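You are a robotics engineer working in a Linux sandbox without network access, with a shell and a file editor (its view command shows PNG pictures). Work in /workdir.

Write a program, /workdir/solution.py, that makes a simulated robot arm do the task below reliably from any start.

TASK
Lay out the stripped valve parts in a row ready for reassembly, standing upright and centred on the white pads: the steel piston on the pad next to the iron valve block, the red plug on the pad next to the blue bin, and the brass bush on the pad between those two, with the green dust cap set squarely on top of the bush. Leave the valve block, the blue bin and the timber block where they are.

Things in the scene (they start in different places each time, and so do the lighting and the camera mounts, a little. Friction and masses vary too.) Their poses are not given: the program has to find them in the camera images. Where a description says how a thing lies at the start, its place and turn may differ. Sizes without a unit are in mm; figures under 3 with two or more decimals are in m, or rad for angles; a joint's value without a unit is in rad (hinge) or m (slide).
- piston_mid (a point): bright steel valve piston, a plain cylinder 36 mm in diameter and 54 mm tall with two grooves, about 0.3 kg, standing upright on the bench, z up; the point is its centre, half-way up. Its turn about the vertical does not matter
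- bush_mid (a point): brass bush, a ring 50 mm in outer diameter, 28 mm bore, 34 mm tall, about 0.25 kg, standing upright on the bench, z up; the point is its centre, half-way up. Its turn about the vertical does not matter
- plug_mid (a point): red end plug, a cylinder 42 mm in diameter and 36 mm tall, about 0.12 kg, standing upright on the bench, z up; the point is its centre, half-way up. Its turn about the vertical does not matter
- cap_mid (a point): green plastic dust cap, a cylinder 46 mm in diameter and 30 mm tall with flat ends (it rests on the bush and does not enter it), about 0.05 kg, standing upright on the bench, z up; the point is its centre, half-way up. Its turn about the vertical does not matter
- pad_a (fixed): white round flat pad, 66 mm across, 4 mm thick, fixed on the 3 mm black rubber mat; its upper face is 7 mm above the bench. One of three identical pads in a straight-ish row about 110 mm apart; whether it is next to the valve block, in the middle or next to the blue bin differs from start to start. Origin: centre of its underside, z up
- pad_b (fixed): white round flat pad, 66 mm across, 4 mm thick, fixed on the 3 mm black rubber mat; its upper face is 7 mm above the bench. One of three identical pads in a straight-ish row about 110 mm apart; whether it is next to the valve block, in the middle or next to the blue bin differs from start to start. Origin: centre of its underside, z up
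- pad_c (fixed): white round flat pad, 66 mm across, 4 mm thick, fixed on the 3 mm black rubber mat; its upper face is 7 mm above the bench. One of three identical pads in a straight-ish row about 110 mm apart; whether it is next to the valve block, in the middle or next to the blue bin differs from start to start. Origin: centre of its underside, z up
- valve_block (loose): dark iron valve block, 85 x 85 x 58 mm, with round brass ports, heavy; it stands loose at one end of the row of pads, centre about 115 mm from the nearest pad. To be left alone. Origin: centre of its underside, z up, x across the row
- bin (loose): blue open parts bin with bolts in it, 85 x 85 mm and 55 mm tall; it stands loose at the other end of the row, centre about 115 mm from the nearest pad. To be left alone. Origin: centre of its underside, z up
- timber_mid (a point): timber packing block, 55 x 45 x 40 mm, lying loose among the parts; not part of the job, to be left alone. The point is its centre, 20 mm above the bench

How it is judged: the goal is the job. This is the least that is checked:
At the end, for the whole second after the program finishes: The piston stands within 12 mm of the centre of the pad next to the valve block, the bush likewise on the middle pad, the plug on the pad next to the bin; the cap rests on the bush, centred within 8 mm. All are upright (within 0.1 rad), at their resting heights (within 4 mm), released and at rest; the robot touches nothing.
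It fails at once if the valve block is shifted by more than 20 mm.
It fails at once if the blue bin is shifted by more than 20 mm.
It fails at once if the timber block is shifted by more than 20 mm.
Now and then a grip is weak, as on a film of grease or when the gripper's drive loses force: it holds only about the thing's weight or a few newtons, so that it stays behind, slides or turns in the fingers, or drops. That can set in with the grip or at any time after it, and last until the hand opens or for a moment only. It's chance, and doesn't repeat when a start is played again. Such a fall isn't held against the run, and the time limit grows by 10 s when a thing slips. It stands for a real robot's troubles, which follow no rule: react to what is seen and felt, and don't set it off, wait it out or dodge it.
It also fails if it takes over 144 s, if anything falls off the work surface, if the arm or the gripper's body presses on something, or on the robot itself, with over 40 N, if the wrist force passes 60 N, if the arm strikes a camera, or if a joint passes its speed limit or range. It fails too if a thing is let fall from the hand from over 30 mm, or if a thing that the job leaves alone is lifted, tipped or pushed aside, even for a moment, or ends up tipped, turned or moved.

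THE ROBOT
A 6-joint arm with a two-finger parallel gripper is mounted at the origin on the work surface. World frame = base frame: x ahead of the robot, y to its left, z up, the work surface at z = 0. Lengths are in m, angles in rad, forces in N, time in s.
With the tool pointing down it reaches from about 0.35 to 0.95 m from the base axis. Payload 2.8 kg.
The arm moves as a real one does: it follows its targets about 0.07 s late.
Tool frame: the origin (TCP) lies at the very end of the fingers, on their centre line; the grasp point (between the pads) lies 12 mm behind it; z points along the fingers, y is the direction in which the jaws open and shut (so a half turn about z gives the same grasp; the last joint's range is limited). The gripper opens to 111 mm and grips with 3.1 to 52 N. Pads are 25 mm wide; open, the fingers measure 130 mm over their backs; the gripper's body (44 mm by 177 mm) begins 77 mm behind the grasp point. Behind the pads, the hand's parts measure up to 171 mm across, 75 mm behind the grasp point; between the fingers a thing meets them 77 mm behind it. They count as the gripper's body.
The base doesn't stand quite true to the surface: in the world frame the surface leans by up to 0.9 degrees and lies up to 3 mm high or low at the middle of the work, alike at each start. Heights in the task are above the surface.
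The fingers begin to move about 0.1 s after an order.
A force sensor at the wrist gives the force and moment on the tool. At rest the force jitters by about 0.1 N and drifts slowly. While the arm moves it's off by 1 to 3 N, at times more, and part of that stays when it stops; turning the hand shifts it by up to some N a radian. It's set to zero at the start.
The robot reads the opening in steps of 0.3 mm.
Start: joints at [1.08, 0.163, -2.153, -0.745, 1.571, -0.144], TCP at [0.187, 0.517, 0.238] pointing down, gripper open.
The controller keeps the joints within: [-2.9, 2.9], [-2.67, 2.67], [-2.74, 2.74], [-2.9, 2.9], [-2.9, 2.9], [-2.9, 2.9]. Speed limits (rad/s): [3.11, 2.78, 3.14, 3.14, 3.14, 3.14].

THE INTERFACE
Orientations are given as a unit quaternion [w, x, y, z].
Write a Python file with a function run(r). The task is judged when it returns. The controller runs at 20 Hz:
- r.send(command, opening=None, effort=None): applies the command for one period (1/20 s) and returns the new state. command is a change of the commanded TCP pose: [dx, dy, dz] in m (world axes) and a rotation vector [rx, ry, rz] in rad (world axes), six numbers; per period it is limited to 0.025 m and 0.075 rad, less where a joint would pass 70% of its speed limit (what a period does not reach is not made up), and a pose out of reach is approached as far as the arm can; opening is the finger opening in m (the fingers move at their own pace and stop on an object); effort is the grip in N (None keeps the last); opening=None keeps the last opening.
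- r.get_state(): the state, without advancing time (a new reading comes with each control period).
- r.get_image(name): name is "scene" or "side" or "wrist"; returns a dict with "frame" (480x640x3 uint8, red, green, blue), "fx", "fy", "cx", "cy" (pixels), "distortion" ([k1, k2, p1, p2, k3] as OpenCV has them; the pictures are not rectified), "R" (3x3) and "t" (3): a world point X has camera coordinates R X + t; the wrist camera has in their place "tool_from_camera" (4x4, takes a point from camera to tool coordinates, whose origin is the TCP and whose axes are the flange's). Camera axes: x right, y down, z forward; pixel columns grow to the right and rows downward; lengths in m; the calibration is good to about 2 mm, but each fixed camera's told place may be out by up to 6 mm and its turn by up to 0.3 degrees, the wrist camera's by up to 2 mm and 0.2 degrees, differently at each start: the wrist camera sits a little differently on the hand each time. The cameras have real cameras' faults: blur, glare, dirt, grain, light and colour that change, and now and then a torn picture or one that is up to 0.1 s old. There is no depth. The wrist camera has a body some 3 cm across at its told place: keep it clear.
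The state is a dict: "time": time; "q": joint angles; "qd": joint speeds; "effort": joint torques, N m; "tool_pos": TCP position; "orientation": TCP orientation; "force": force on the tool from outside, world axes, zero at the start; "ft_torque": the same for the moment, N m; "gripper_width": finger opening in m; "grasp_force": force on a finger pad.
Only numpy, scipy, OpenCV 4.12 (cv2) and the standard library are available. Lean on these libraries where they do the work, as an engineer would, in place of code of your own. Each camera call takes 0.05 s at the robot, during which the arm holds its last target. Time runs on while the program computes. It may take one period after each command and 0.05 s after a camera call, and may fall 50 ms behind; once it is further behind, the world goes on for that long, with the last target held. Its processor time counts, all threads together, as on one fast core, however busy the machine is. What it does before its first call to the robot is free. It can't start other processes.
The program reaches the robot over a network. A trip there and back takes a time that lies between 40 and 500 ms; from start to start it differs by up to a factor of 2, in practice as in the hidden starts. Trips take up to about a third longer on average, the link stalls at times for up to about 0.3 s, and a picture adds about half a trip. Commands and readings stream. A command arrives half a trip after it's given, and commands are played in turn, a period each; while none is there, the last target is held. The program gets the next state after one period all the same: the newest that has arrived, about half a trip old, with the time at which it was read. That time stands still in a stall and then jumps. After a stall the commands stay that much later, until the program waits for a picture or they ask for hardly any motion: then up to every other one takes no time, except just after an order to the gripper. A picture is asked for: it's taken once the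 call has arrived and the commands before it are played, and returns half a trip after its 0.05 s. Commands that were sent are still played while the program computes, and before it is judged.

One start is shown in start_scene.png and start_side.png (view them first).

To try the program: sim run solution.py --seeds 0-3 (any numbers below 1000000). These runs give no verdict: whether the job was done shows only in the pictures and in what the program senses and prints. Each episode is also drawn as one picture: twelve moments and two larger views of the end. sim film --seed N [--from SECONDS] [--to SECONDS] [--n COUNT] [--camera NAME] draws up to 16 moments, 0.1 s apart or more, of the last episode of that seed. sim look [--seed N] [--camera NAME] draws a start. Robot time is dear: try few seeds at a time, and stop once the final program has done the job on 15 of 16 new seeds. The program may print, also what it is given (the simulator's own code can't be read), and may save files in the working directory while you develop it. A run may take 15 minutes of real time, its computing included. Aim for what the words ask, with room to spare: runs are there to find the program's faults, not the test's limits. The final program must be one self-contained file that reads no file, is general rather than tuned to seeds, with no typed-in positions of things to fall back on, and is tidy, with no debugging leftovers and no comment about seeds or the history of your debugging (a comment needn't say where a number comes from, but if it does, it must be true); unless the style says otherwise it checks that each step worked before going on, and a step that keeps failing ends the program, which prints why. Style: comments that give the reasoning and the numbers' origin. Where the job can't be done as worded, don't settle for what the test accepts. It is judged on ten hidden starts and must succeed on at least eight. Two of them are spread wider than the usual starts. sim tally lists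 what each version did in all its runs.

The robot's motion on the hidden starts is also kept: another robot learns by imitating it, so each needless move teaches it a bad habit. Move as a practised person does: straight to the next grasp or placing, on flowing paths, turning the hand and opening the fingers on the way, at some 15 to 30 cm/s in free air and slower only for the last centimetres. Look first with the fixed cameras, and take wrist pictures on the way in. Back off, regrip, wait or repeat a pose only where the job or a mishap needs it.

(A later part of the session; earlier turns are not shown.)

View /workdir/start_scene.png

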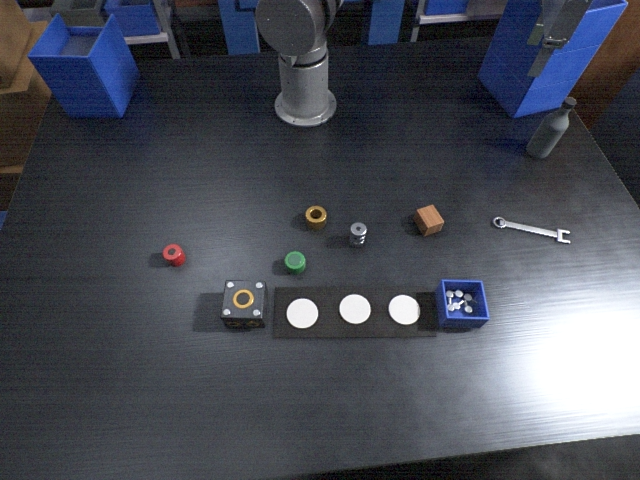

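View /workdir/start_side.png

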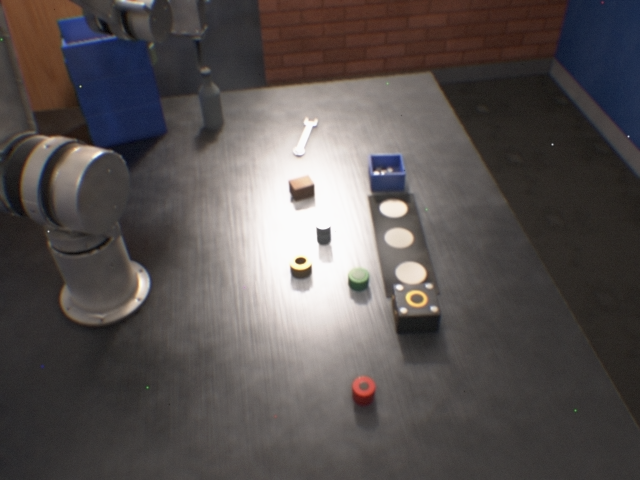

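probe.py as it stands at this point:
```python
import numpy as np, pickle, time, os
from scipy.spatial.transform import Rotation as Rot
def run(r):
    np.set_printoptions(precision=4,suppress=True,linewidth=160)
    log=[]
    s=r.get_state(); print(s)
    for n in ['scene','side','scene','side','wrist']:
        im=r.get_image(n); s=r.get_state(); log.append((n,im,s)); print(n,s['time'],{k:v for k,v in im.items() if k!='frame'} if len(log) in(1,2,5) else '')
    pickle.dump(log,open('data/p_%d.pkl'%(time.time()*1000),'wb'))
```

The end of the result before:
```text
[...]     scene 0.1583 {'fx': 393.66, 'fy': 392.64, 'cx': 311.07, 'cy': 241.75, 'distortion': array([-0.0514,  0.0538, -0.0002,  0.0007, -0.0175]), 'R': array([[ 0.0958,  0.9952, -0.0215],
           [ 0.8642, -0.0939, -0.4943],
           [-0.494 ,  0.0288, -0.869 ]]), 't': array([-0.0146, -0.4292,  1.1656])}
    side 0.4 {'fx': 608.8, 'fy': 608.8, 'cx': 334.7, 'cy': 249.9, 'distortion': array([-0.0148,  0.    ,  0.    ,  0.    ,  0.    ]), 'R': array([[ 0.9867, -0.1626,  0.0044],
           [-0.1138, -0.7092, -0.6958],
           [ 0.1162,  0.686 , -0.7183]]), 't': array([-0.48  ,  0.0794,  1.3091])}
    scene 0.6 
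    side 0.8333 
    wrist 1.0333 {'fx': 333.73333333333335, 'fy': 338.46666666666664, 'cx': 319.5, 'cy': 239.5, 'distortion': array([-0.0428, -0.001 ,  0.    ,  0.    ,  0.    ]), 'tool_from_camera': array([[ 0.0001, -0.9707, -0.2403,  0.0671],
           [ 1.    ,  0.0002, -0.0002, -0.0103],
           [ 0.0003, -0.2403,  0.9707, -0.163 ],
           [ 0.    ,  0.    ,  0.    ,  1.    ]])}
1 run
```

```bash
cd /workdir; cat > v.py <<'E'
import pickle,glob,cv2,numpy as np
log=pickle.load(open(sorted(glob.glob('data/p_*'))[-1],'rb'))
def top(im,z):
    xs=np.arange(0.25,0.95,0.001); ys=np.arange(-0.5,0.5,0.001)
    X,Y=np.meshgrid(xs,ys,indexing='ij'); P=np.stack([X,Y,0*X+z],-1).reshape(-1,3)
    K=np.array([[im['fx'],0,im['cx']],[0,im['fy'],im['cy']],[0,0,1]])
    uv=cv2.projectPoints(P,cv2.Rodrigues(np.array(im['R']))[0],np.array(im['t']),K,np.array(im['distortion']))[0].reshape(*X.shape,2).astype('f4')
    return cv2.remap(im['frame'],uv,None,cv2.INTER_CUBIC)
a=np.hstack([top(log[0][1],0.007),top(log[1][1],0.007)])
w=np.zeros((480,2000,3),'u1'); w[:,:640]=log[4][1]['frame'];w[:,640:1280]=log[1][1]['frame']
cv2.imwrite('m.png',np.vstack([a,w])[...,::-1])
for i in (0,1): print(-log[i][1]['R'].T@log[i][1]['t'])
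E
python3 v.py
```

View /workdir/m.png

```text
[ 0.94809232 -0.05927822  0.80048005]
[ 0.33051135 -0.919732    0.99759177]
```

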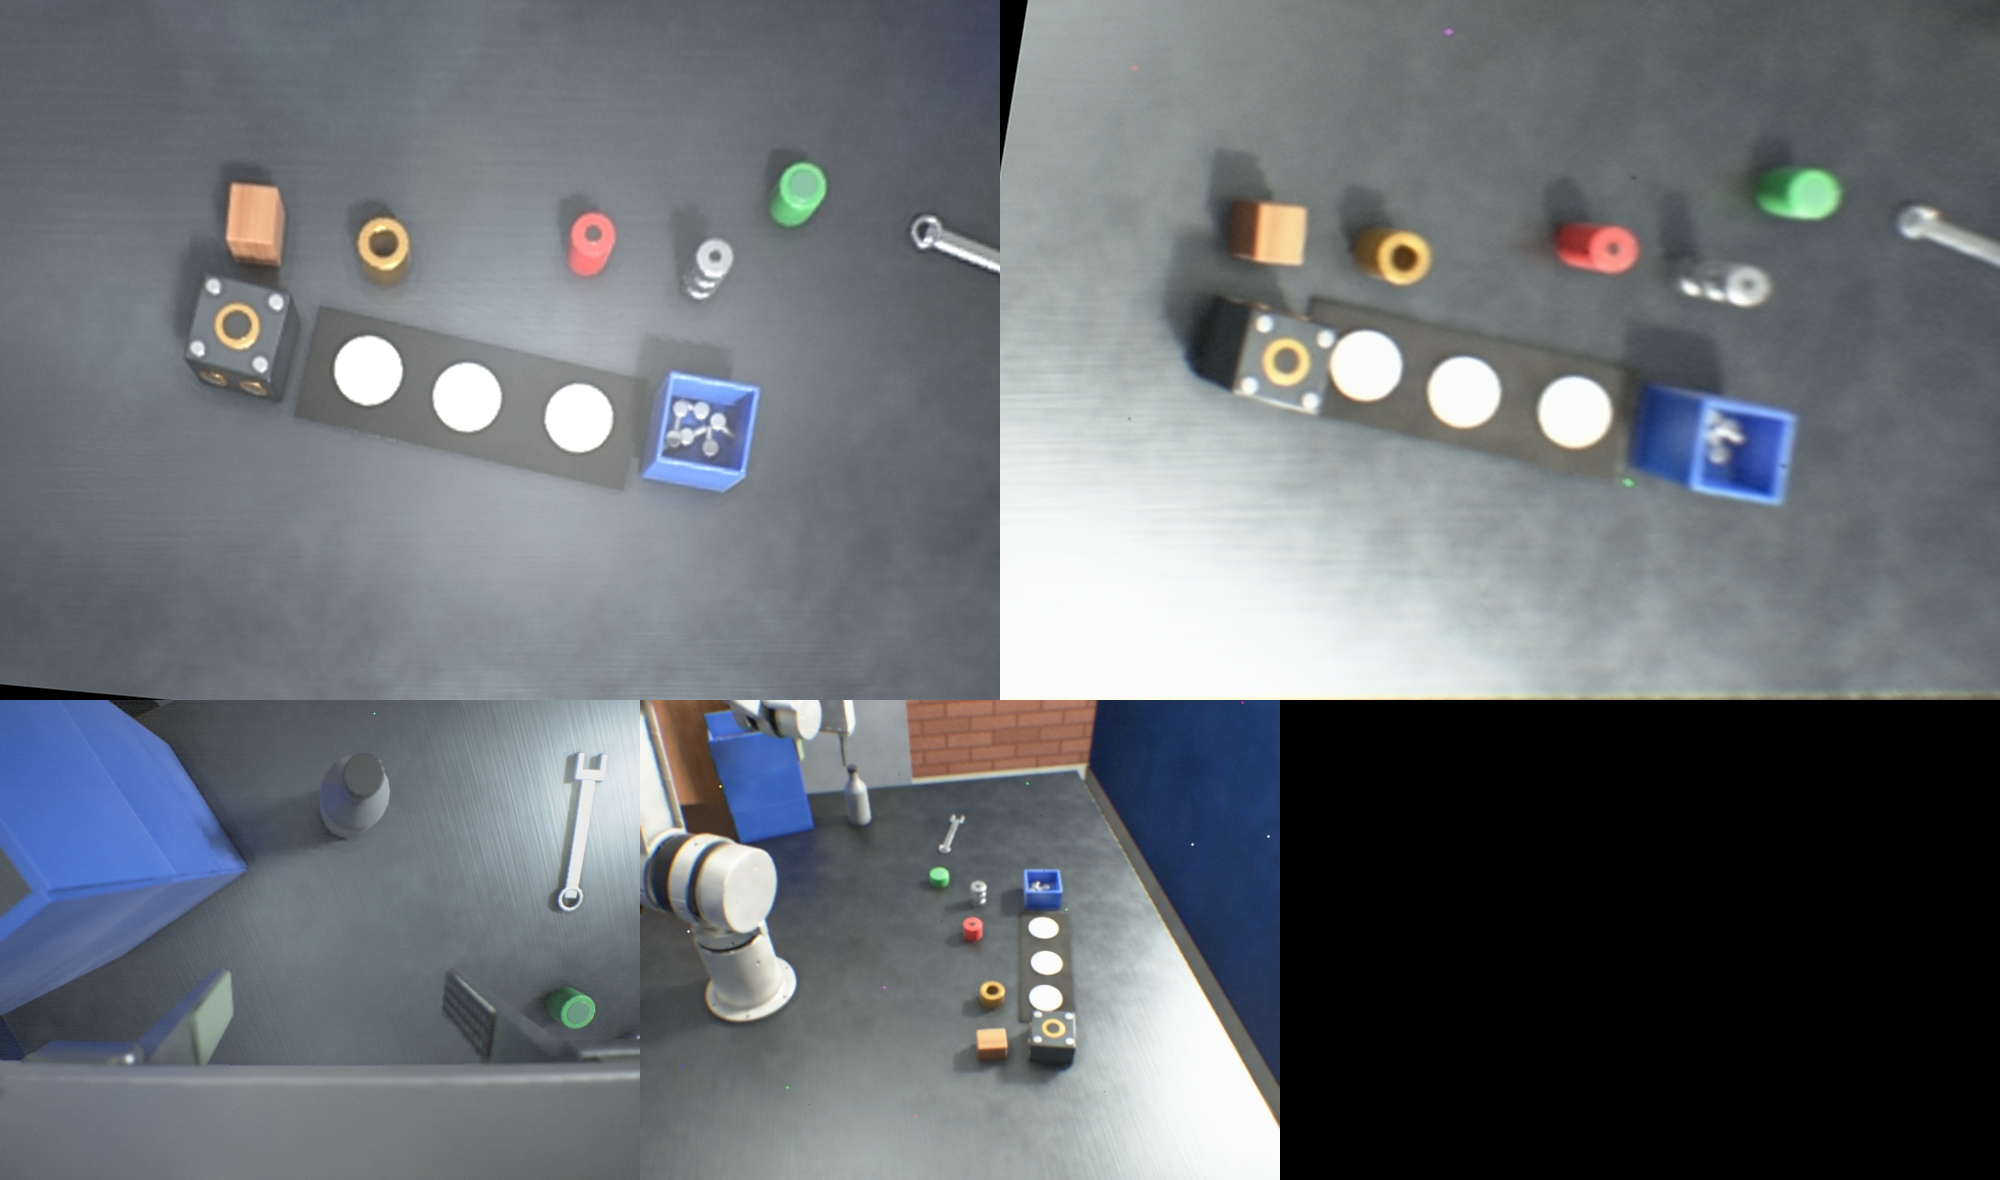

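```bash
cd /workdir; cat > probe2.py <<'E'
import numpy as np, pickle, time
from scipy.spatial.transform import Rotation as Rot
def run(r):
    np.set_printoptions(precision=4,suppress=True,linewidth=160)
    log=[];tr=[]
    s=r.get_state(); C={'p':s['tool_pos'].copy(),'R':Rot.from_quat(s['orientation'],scalar_first=True)}
    def step(p,R,**k):
        s=r.send(np.r_[p-C['p'],(R*C['R'].inv()).as_rotvec()],**k); C['p']=p.copy();C['R']=R; tr.append((p.copy(),s)); return s
    def go(p,yaw,v=0.25,**k):
        p=np.array(p,float);R=Rot.from_euler('z',yaw)*Rot.from_euler('x',np.pi);p0,R0=C['p'],C['R'];w=(R*R0.inv()).as_rotvec()
        n=int(max(np.linalg.norm(p-p0)/v*1.5,np.linalg.norm(w)*1.5,0.4)*20)
        for i in range(1,n+1):
            u=i/n;u=u*u*(3-2*u); step(p0+u*(p-p0),Rot.from_rotvec(w*u)*R0,**k)
    def hold(n,**k):
        for i in range(n): s=step(C['p'],C['R'],**k)
        return s
    def pic(n):
        im=r.get_image(n); s=r.get_state(); log.append((n,im,s)); print(n,s['time'],s['tool_pos']-C['p'])
    def touch(x,y):
        go([x,y,0.10],0,opening=0.0,effort=10); go([x,y,0.012],0); s=hold(6); f0=s['force'].copy()
        while s['force'][2]-f0[2]<3 and C['p'][2]>-0.015:
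            s=step(C['p']-[0,0,0.0004],C['R'])
        z=s['tool_pos'].copy(); s=hold(6); print('touch',z,s['tool_pos'],C['p'],s['force']-f0)
        go([x,y,0.10],0)
    pic('scene');pic('side')
    go([0.53,0.205,0.10],0);hold(3);pic('wrist');pic('wrist');pic('scene');pic('side')
    go([0.505,0.09,0.10],0.8);hold(3);pic('wrist')
    go([0.505,-0.115,0.10],0);hold(3);pic('wrist');pic('scene');pic('side')
    touch(0.41,-0.15);touch(0.41,0.18);touch(0.78,0.2);touch(0.76,-0.22)
    pickle.dump((log,tr),open('data/q.pkl','wb'))
E
sim run probe2.py --seeds 1; python3 -c "
import pickle,cv2,numpy as np
log,tr=pickle.load(open('data/q.pkl','rb'))
f=[l[1]['frame'] for l in log]
cv2.imwrite('m.png',np.vstack([np.hstack([f[2],f[6],f[7]]),np.hstack([f[4],f[5],f[8]])])[...,::-1])
np.set_printoptions(precision=4,suppress=True,linewidth=160)
for p,s in tr[-75:-15]: print(round(s['time'],3),p,s['tool_pos'],s['force'],s['gripper_width'])
"
```

View /workdir/m.png

```text
seed 1: stopped at 11.01 s: the force at the wrist passed 60 N (11.01 s)
  peaks (forces smoothed over 0.04 s; joint_speed as a share of its limit): {'wrist_N': 63.22, 'joint_speed': 0.49}
  printed:
    scene 0.1583 [ 0. -0. -0.]
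    side 0.4 [0. 0. 0.]
    wrist 3.6833 [0.0002 0.0003 0.0005]
    wrist 3.9 [0.0002 0.0001 0.0005]
    scene 4.1167 [0.0002 0.0001 0.0005]
    side 4.35 [0.0002 0.0001 0.0005]
    wrist 5.95 [0.0013 0.0004 0.0003]
    wrist 7.5417 [-0.0004 -0.0006  0.001 ]
    scene 7.775 [-0.0001 -0.0007  0.0008]
    side 7.9833 [-0.0001 -0.0007  0.0007]
seed 1 drawn, picture: /workdir/pics/film_2_1.png
1 run
Traceback (most recent call last):
  File "<string>", line 3, in <module>
    log,tr=pickle.load(open('data/q.pkl','rb'))
                       ~~~~^^^^^^^^^^^^^^^^^^^
FileNotFoundError: [Errno 2] No such file or directory: 'data/q.pkl'
```

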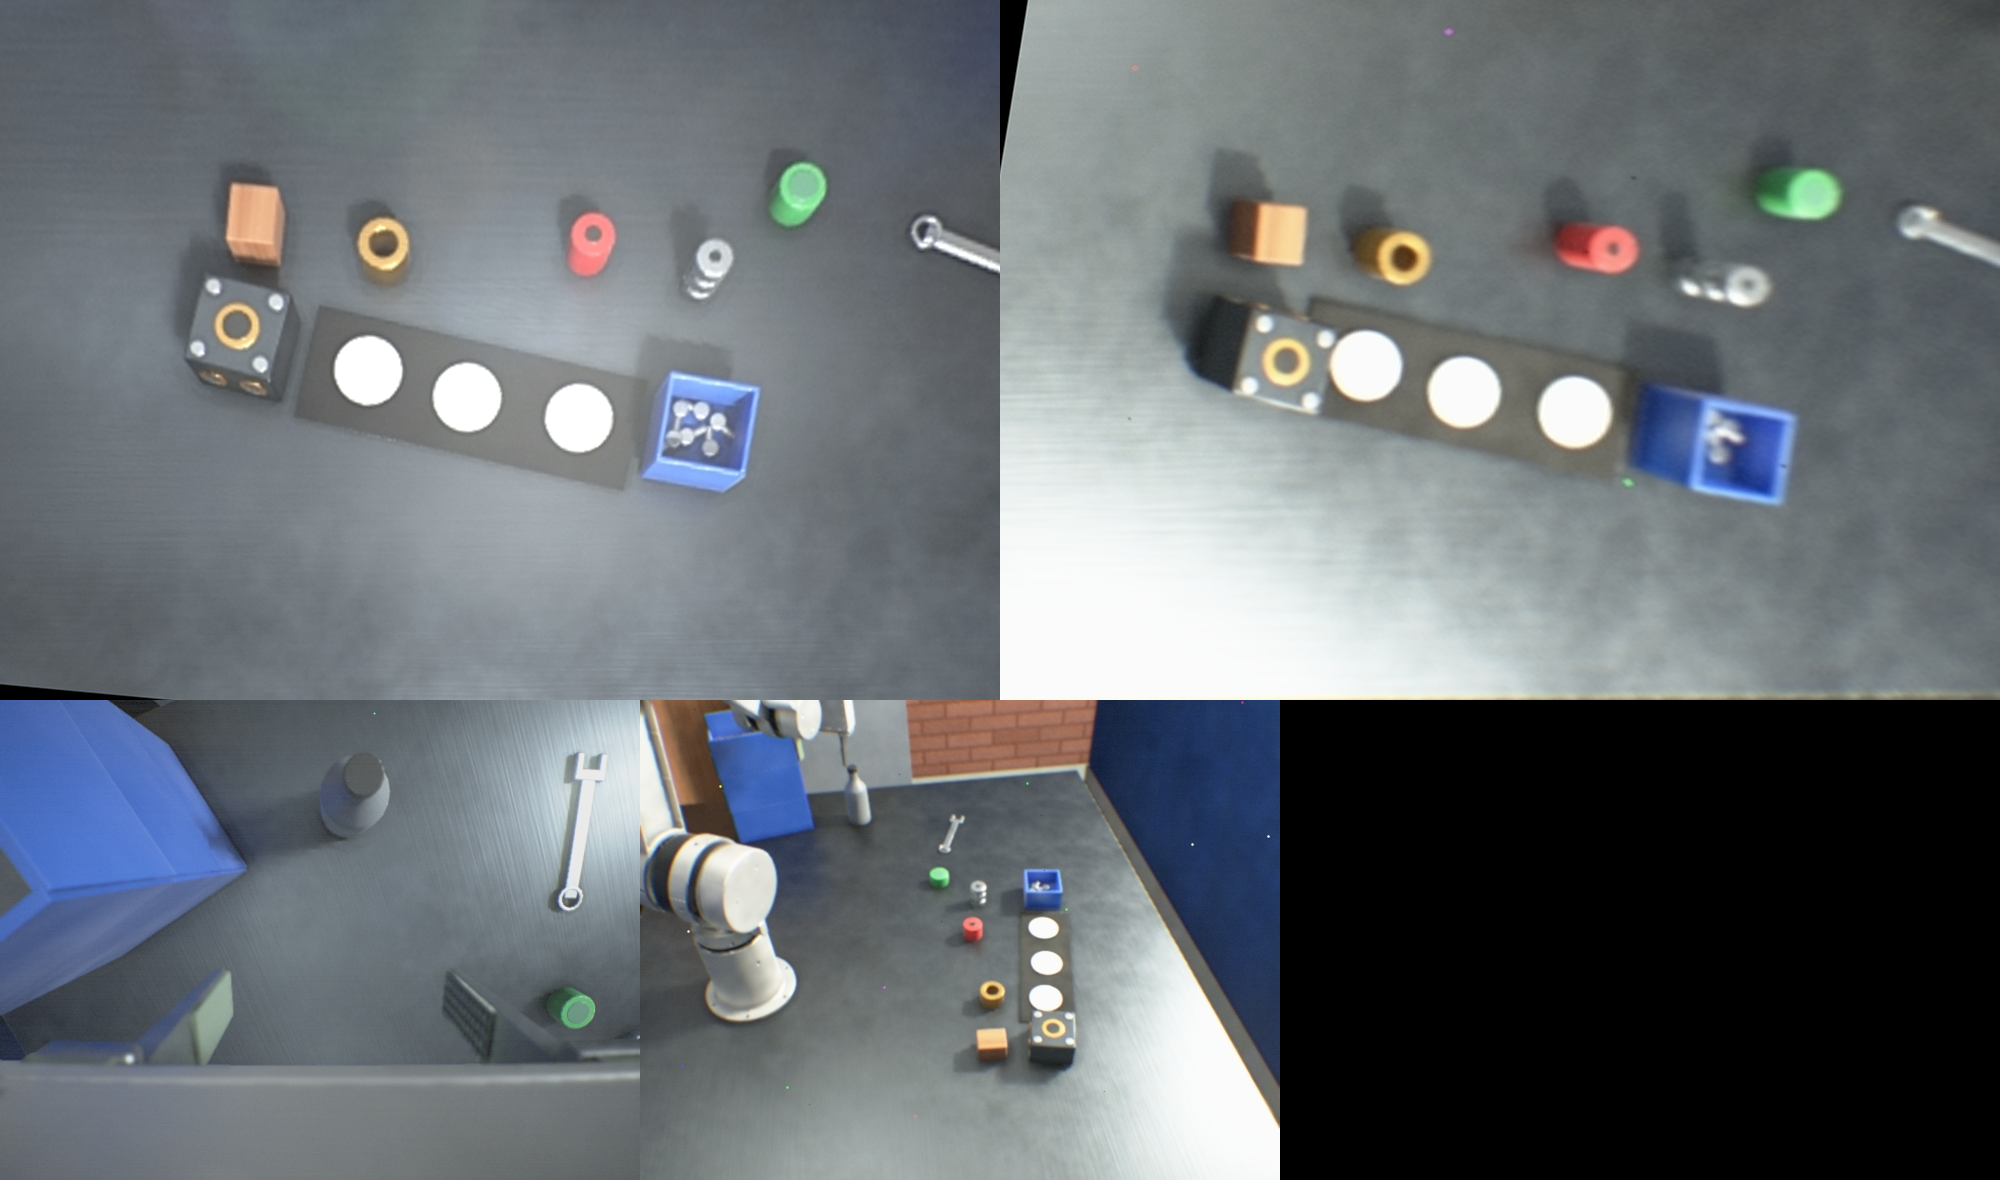

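```bash
cd /workdir; python3 - <<'E'
s=open('probe2.py').read()
s=s.replace("go([x,y,0.012],0); s=hold(6)","go([x,y,0.008],0); s=hold(6)").replace("0.0004])","0.0001])").replace("[0,0,0.0004]","[0,0,0.0001]").replace("<3 and","<2 and")
s=s.replace("z=s['tool_pos'].copy(); s=hold(6); print('touch',z,s['tool_pos'],C['p'],s['force']-f0)","print('touch',s['tool_pos'],C['p'],s['force']-f0); step(C['p']+[0,0,0.002],C['R']); hold(4); print([(round(t['tool_pos'][2]*1e3,2),round(t['force'][2]-f0[2],1)) for p,t in tr[-9:]]); pickle.dump((log,tr),open('data/q.pkl','wb'))")
s=s.replace("    touch(0.41,-0.15)","    pickle.dump((log,tr),open('data/q.pkl','wb'))\n    touch(0.41,-0.15)")
open('probe2.py','w').write(s)
E
sim run probe2.py --seeds 1 | sed 's/np.float64//g'; python3 -c "
import pickle,cv2,numpy as np
log,tr=pickle.load(open('data/q.pkl','rb'))
f=[l[1]['frame'] for l in log]
cv2.imwrite('m.png',np.vstack([np.hstack([f[2],f[6],f[7]]),np.hstack([f[4],f[5],f[8]])])[...,::-1])
np.set_printoptions(precision=4,suppress=True,linewidth=160)
for p,s in tr[88:150]: print(round(s['time'],3),p,s['tool_pos'],s['force'],s['gripper_width'])
"
```

View /workdir/m.png

```text
seed 1: stopped at 33.48 s: the force at the wrist passed 60 N (33.48 s)
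  peaks (forces smoothed over 0.04 s; joint_speed as a share of its limit): {'wrist_N': 64.01, 'joint_speed': 0.48}
  printed:
    scene 0.1583 [ 0. -0. -0.]
    side 0.4 [0. 0. 0.]
    wrist 3.6833 [0.0002 0.0003 0.0005]
    wrist 3.9 [0.0002 0.0001 0.0005]
    scene 4.1167 [0.0002 0.0001 0.0005]
    side 4.35 [0.0002 0.0001 0.0005]
    wrist 5.95 [0.0013 0.0004 0.0003]
    wrist 7.5417 [-0.0004 -0.0006  0.001 ]
    scene 7.775 [-0.0001 -0.0007  0.0008]
    side 7.9833 [-0.0001 -0.0007  0.0007]
    touch [ 0.4103 -0.1496  0.0026] [ 0.41   -0.15    0.0015] [-2.9956  1.3636  5.6011]
    [((2.79), (0.3)), ((2.69), (0.3)), ((2.65), (1.9)), ((2.6), (5.6)), ((2.58), (8.0)), ((2.56), (10.8)), ((2.54), (14.5)), ((2.54), (14.5)), ((2.56), (11.0))]
    touch [ 0.4103  0.1801 -0.0017] [ 0.41    0.18   -0.0027] [-0.3169 -0.379   2.1343]
    [((-1.39), (0.6)), ((-1.49), (0.8)), ((-1.59), (0.7)), ((-1.67), (2.1)), ((-1.71), (5.4)), ((-1.74), (7.9)), ((-1.75), (10.1)), ((-1.76), (11.4)), ((-1.76), (11.4))]
    touch [0.7803 0.1996 0.0011] [0.78   0.2    0.0001] [-1.5607  0.0069  2.6391]
    [((1.37), (0.3)), ((1.25), (0.4)), ((1.15), (1.5)), ((1.13), (2.6)), ((1.12), (3.4)), ((1.09), (6.0)), ((1.08), (8.3)), ((1.08), (8.2)), ((1.07), (8.3))]
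seed 1 drawn, picture: /workdir/pics/film_3_1.png
1 run
5.983 [0.505 0.089 0.1  ] [0.5062 0.0904 0.1005] [-0.7704 -0.244  -0.0108] 0.11092500000000001
6.042 [0.505 0.086 0.1  ] [0.5059 0.0904 0.1006] [-0.441  -0.2247  0.0899] 0.11092500000000001
6.092 [0.505  0.0812 0.1   ] [0.5058 0.0904 0.1007] [-0.4232 -0.0328  0.0211] 0.11092500000000001
6.15 [0.505  0.0748 0.1   ] [0.5056 0.0902 0.1006] [-0.335   0.276  -0.0185] 0.11092500000000001
6.192 [0.505 0.067 0.1  ] [0.5054 0.0892 0.1005] [-0.4132  0.8286  0.0534] 0.11092500000000001
6.242 [0.505 0.058 0.1  ] [0.5053 0.0867 0.1006] [-0.6538  1.2488  0.4875] 0.11092500000000001
6.3 [0.505  0.0479 0.1   ] [0.5053 0.081  0.1006] [-0.1552  0.4866 -0.4335] 0.11092500000000001
6.35 [0.505  0.0369 0.1   ] [0.5052 0.0742 0.1006] [-1.0927  0.5195 -0.462 ] 0.11092500000000001
6.392 [0.505  0.0251 0.1   ] [0.5052 0.0673 0.1006] [-0.8718  1.0668 -0.1932] 0.11092500000000001
6.442 [0.505  0.0129 0.1   ] [0.5052 0.0581 0.1006] [-0.0552  0.5435 -0.0263] 0.11092500000000001
6.5 [0.505  0.0003 0.1   ] [0.5053 0.046  0.1007] [-0.4558 -0.4001 -0.6827] 0.11092500000000001
6.533 [ 0.505  -0.0125  0.1   ] [0.5053 0.0386 0.1007] [-0.6069  0.4027  0.0331] 0.11092500000000001
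6.6 [ 0.505  -0.0253  0.1   ] [0.5053 0.0229 0.1008] [-1.1367  0.2786 -0.7367] 0.11092500000000001
6.65 [ 0.505  -0.0379  0.1   ] [0.5053 0.0105 0.1008] [-0.9524 -1.065  -0.0169] 0.11092500000000001
6.7 [ 0.505  -0.0501  0.1   ] [ 0.5053 -0.0022  0.1008] [-2.4754 -2.2203  0.7607] 0.11092500000000001
6.75 [ 0.505  -0.0619  0.1   ] [ 0.5051 -0.015   0.1008] [-0.3086 -0.1938  0.5211] 0.11092500000000001
6.8 [ 0.505  -0.0729  0.1   ] [ 0.5045 -0.0277  0.1008] [-1.8999  0.5761 -1.6025] 0.11092500000000001
6.842 [ 0.505 -0.083  0.1  ] [ 0.5039 -0.0381  0.1008] [-1.0894  0.7189 -1.6744] 0.11092500000000001
6.892 [ 0.505 -0.092  0.1  ] [ 0.5028 -0.0501  0.1008] [-0.8141 -0.9465 -0.5727] 0.11092500000000001
6.942 [ 0.505  -0.0998  0.1   ] [ 0.5024 -0.0618  0.1013] [-2.4329  0.5163  0.0381] 0.11092500000000001
7.0 [ 0.505  -0.1062  0.1   ] [ 0.5032 -0.0748  0.1028] [-1.8385 -0.5152 -0.0914] 0.11092500000000001
7.042 [ 0.505 -0.111  0.1  ] [ 0.5037 -0.0834  0.1036] [-0.7169  0.2143 -0.0857] 0.11092500000000001
7.092 [ 0.505 -0.114  0.1  ] [ 0.504  -0.0926  0.1044] [-1.5373  0.0583 -0.0507] 0.11092500000000001
7.142 [ 0.505 -0.115  0.1  ] [ 0.5041 -0.1005  0.1049] [-1.5366  0.6503  0.4147] 0.11092500000000001
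7.2 [ 0.505 -0.115  0.1  ] [ 0.5042 -0.1079  0.1049] [-2.1821  0.0012 -0.2945] 0.11092500000000001
7.233 [ 0.505 -0.115  0.1  ] [ 0.5043 -0.111   0.1045] [-1.5963 -0.9288 -0.5901] 0.11092500000000001
7.3 [ 0.505 -0.115  0.1  ] [ 0.5045 -0.1149  0.1034] [-1.5561 -1.082  -0.2115] 0.11092500000000001
8.033 [ 0.5031 -0.1157  0.1   ] [ 0.5049 -0.1157  0.1007] [-1.5014  0.0227  0.1741] 0.11092500000000001
8.092 [ 0.498  -0.1176  0.1   ] [ 0.5049 -0.1157  0.1006] [-1.5048  0.0286  0.2316] 0.11092500000000001
8.133 [ 0.4902 -0.1205  0.1   ] [ 0.5049 -0.1157  0.1006] [-1.4811  0.0885  0.1467] 0.11092500000000001
8.192 [ 0.4804 -0.1241  0.1   ] [ 0.5049 -0.1157  0.1006] [-1.5336  0.1258  0.167 ] 0.11092500000000001
8.225 [ 0.4693 -0.1282  0.1   ] [ 0.5048 -0.1157  0.1006] [-0.165  -0.4558  1.355 ] 0.11067
8.292 [ 0.4575 -0.1325  0.1   ] [ 0.4988 -0.1155  0.0981] [-0.9409  0.9935  0.5673] 0.10608000000000001
8.342 [ 0.4457 -0.1368  0.1   ] [ 0.4901 -0.1171  0.0964] [-0.8653 -0.0529 -0.5627] 0.10047
8.392 [ 0.4346 -0.1409  0.1   ] [ 0.4796 -0.1203  0.0955] [-0.9663  0.078   0.2184] 0.09460500000000001
8.425 [ 0.4248 -0.1445  0.1   ] [ 0.4722 -0.1229  0.0955] [-0.7216  0.306   0.1533] 0.09052500000000001
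8.483 [ 0.417  -0.1474  0.1   ] [ 0.4587 -0.1282  0.096 ] [-0.9192  0.6791 -0.8945] 0.083385
8.533 [ 0.4119 -0.1493  0.1   ] [ 0.4471 -0.1328  0.0966] [-2.1071  0.1647 -0.0858] 0.077265
8.575 [ 0.41 -0.15  0.1 ] [ 0.4379 -0.1365  0.097 ] [-1.0462  0.3475 -0.397 ] 0.072165
8.617 [ 0.41   -0.15    0.0979] [ 0.4295 -0.1399  0.0972] [-1.6695  0.6153 -0.764 ] 0.067065
8.683 [ 0.41  -0.15   0.092] [ 0.4186 -0.1442  0.0974] [-2.0114 -0.1409 -0.5762] 0.058905000000000006
8.733 [ 0.41   -0.15    0.0832] [ 0.4134 -0.1465  0.0976] [-1.9807 -0.4863 -0.4475] 0.052785000000000006
8.783 [ 0.41   -0.15    0.0724] [ 0.4113 -0.148   0.0981] [-2.099  -0.1552 -1.2542] 0.046665000000000005
8.842 [ 0.41   -0.15    0.0603] [ 0.413  -0.1497  0.0996] [-1.5149 -0.6669  1.1886] 0.039525000000000005
8.892 [ 0.41   -0.15    0.0477] [ 0.4154 -0.1511  0.0982] [-1.8218 -0.4694  1.3727] 0.033405000000000004
8.925 [ 0.41   -0.15    0.0356] [ 0.4166 -0.1518  0.0946] [-2.0802  0.1733  1.4416] 0.029070000000000002
8.983 [ 0.41   -0.15    0.0248] [ 0.4172 -0.1521  0.0829] [-1.442  -0.6274  1.3322] 0.02193
9.033 [ 0.41  -0.15   0.016] [ 0.4165 -0.1517  0.0692] [-1.0539 -0.8439  0.3436] 0.01581
9.083 [ 0.41   -0.15    0.0101] [ 0.4144 -0.1505  0.0537] [-1.0342 -0.7861 -0.0475] 0.00969
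9.142 [ 0.41  -0.15   0.008] [ 0.4104 -0.1481  0.0356] [-2.1203  0.5582  0.0065] 0.0033150000000000002
9.183 [ 0.41  -0.15   0.008] [ 0.4078 -0.1467  0.0241] [-1.8055  0.5727 -0.5486] 0.001275
9.225 [ 0.41  -0.15   0.008] [ 0.4062 -0.1457  0.0146] [-0.5969  0.1244 -0.6839] 0.00051
9.292 [ 0.41  -0.15   0.008] [ 0.4045 -0.1447  0.0041] [-1.098   0.5722 -1.3285] 0.00051
9.342 [ 0.41  -0.15   0.008] [ 0.4045 -0.1447  0.0023] [-51.981   26.8168  75.019 ] 0.00051
9.383 [ 0.41  -0.15   0.008] [ 0.4052 -0.1451  0.0027] [-3.3913  0.1689  2.2639] 0.00051
9.433 [ 0.41  -0.15   0.008] [ 0.4062 -0.1455  0.0039] [-1.4751  0.3217 -0.0171] 0.00051
9.492 [ 0.41   -0.15    0.0079] [ 0.4072 -0.1461  0.0053] [-1.6261  0.1797 -0.3694] 0.00051
9.533 [ 0.41   -0.15    0.0078] [ 0.4079 -0.1465  0.0061] [-1.781   0.1741 -0.0359] 0.00051
9.592 [ 0.41   -0.15    0.0077] [ 0.4087 -0.147   0.007 ] [-1.5829  0.2332  0.2797] 0.00051
9.642 [ 0.41   -0.15    0.0076] [ 0.4092 -0.1473  0.0075] [-1.5002  0.2234  0.0361] 0.00051
9.683 [ 0.41   -0.15    0.0075] [ 0.4094 -0.1477  0.0076] [-1.3571 -0.0159  0.0959] 0.00051
9.733 [ 0.41   -0.15    0.0074] [ 0.4095 -0.1481  0.0077] [-1.3845  0.0676  0.1423] 0.00051
```

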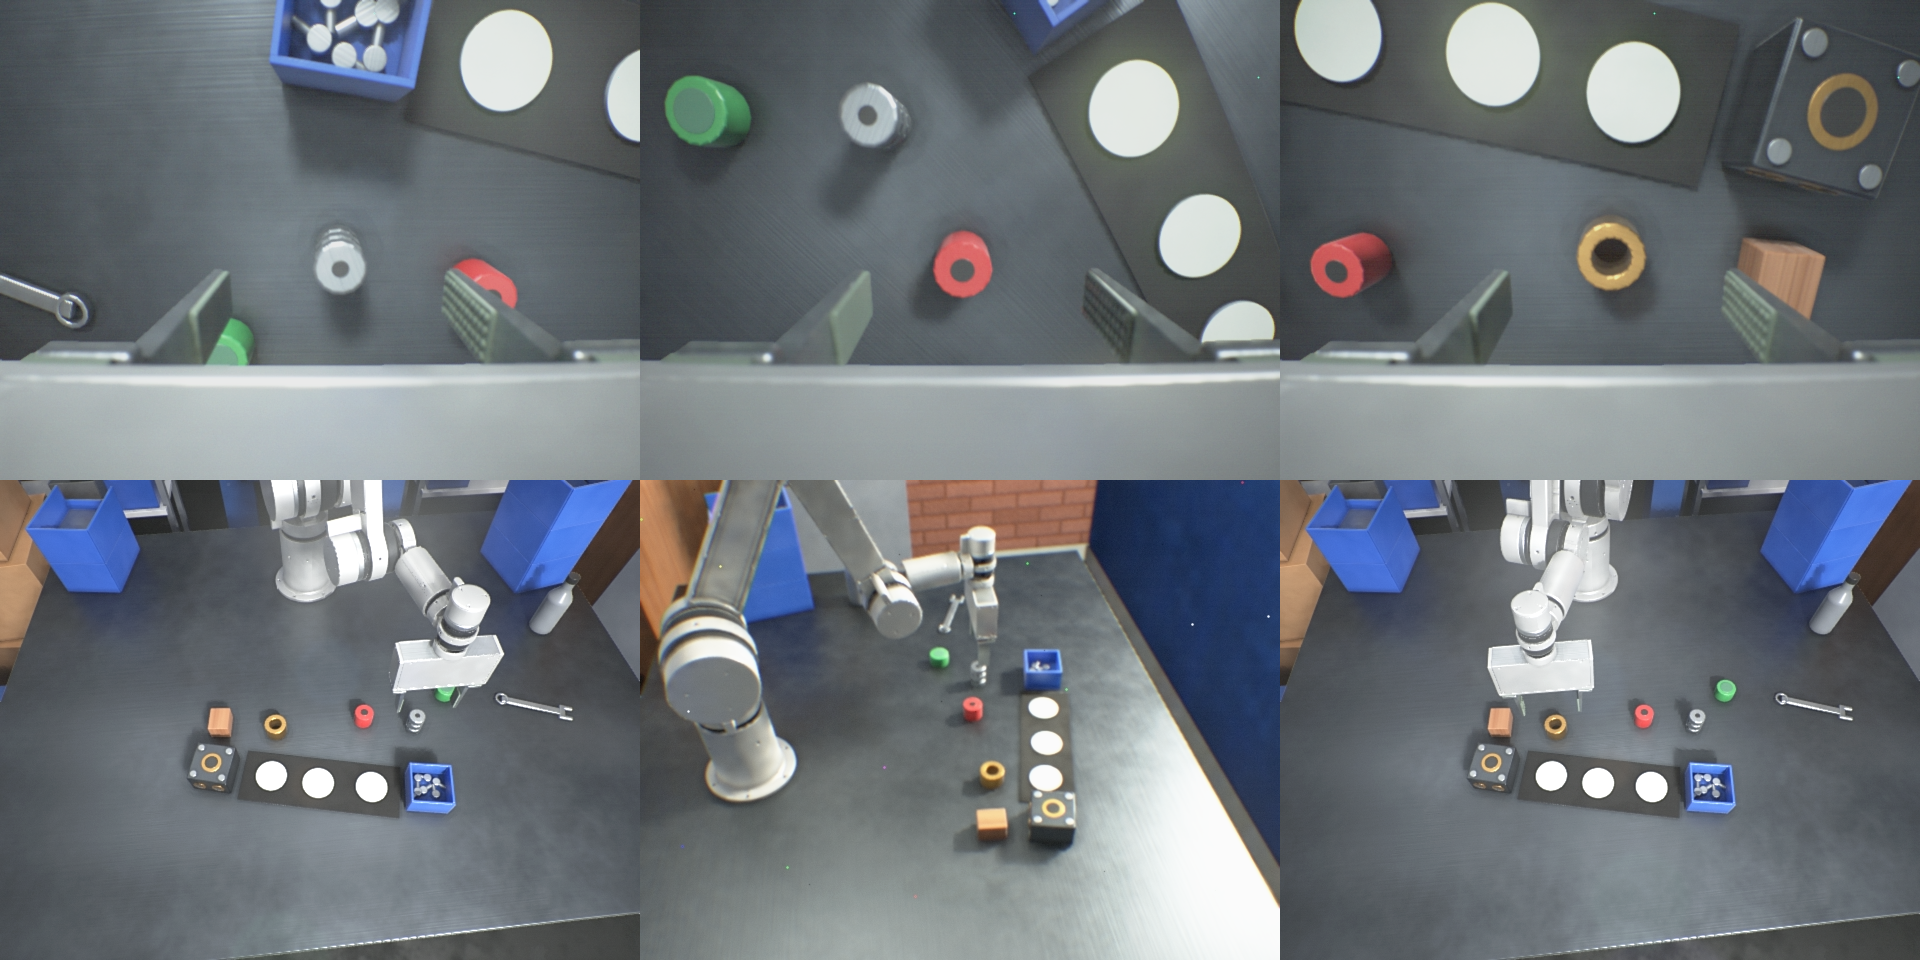

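```bash
cd /workdir; rm data/p_*; cat > probe.py <<'E'
import pickle, time, glob
def run(r):
    log=[(n,r.get_image(n),r.get_state()) for n in ['scene','side','scene','side']]
    name='data/p_%d.pkl'%(int(log[0][1]['frame'].sum())); print(name,log[-1][2]['time'])
    pickle.dump(log,open(name,'wb'))
E
sim run probe.py --seeds 2-21 | grep -E "data/|seed" | paste - - ; python3 -c "
import pickle,glob,cv2,numpy as np
L=[pickle.load(open(f,'rb')) for f in sorted(glob.glob('data/p_*'))]
a=[l[0][1]['frame'][160:400,100:580] for l in L]; b=[l[1][1]['frame'][90:450,160:560] for l in L]
cv2.imwrite('m.png',np.vstack([np.hstack(a[i:i+4]) for i in range(0,20,4)])[...,::-1])
cv2.imwrite('m2.png',np.vstack([np.hstack(b[i:i+5]) for i in range(0,20,5)])[...,::-1])"
```

View /workdir/m.png

View /workdir/m2.png

```text
seed 2: ran (2.19 s)	    data/p_69807761.pkl 0.8333
seed 3: ran (2.19 s)	    data/p_68258020.pkl 0.825
seed 4: ran (2.18 s)	    data/p_103091667.pkl 0.825
seed 5: ran (2.18 s)	    data/p_108474528.pkl 0.8333
seed 6: ran (2.0 s)	    data/p_98297424.pkl 0.6583
seed 7: ran (1.92 s)	    data/p_85761370.pkl 0.5833
seed 8: ran (2.06 s)	    data/p_82893856.pkl 0.7167
seed 9: ran (2.22 s)	    data/p_100254004.pkl 0.8583
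seed 10: ran (2.08 s)	    data/p_73169505.pkl 0.7417
seed 11: ran (1.91 s)	    data/p_92140451.pkl 0.575
seed 12: ran (2.13 s)	    data/p_114539312.pkl 0.7833
seed 13: ran (1.99 s)	    data/p_113495061.pkl 0.65
seed 14: ran (2.0 s)	    data/p_108822422.pkl 0.65
seed 15: ran (2.31 s)	    data/p_89016127.pkl 0.925
seed 16: ran (2.0 s)	    data/p_102013524.pkl 0.6583
seed 17: ran (2.18 s)	    data/p_127487284.pkl 0.8
seed 18: ran (2.09 s)	    data/p_100335157.pkl 0.75
seed 19: ran (2.03 s)	    data/p_94227463.pkl 0.7
seed 20: ran (2.08 s)	    data/p_74757857.pkl 0.725
seed 21: ran (2.04 s)	    data/p_88657305.pkl 0.6917
```

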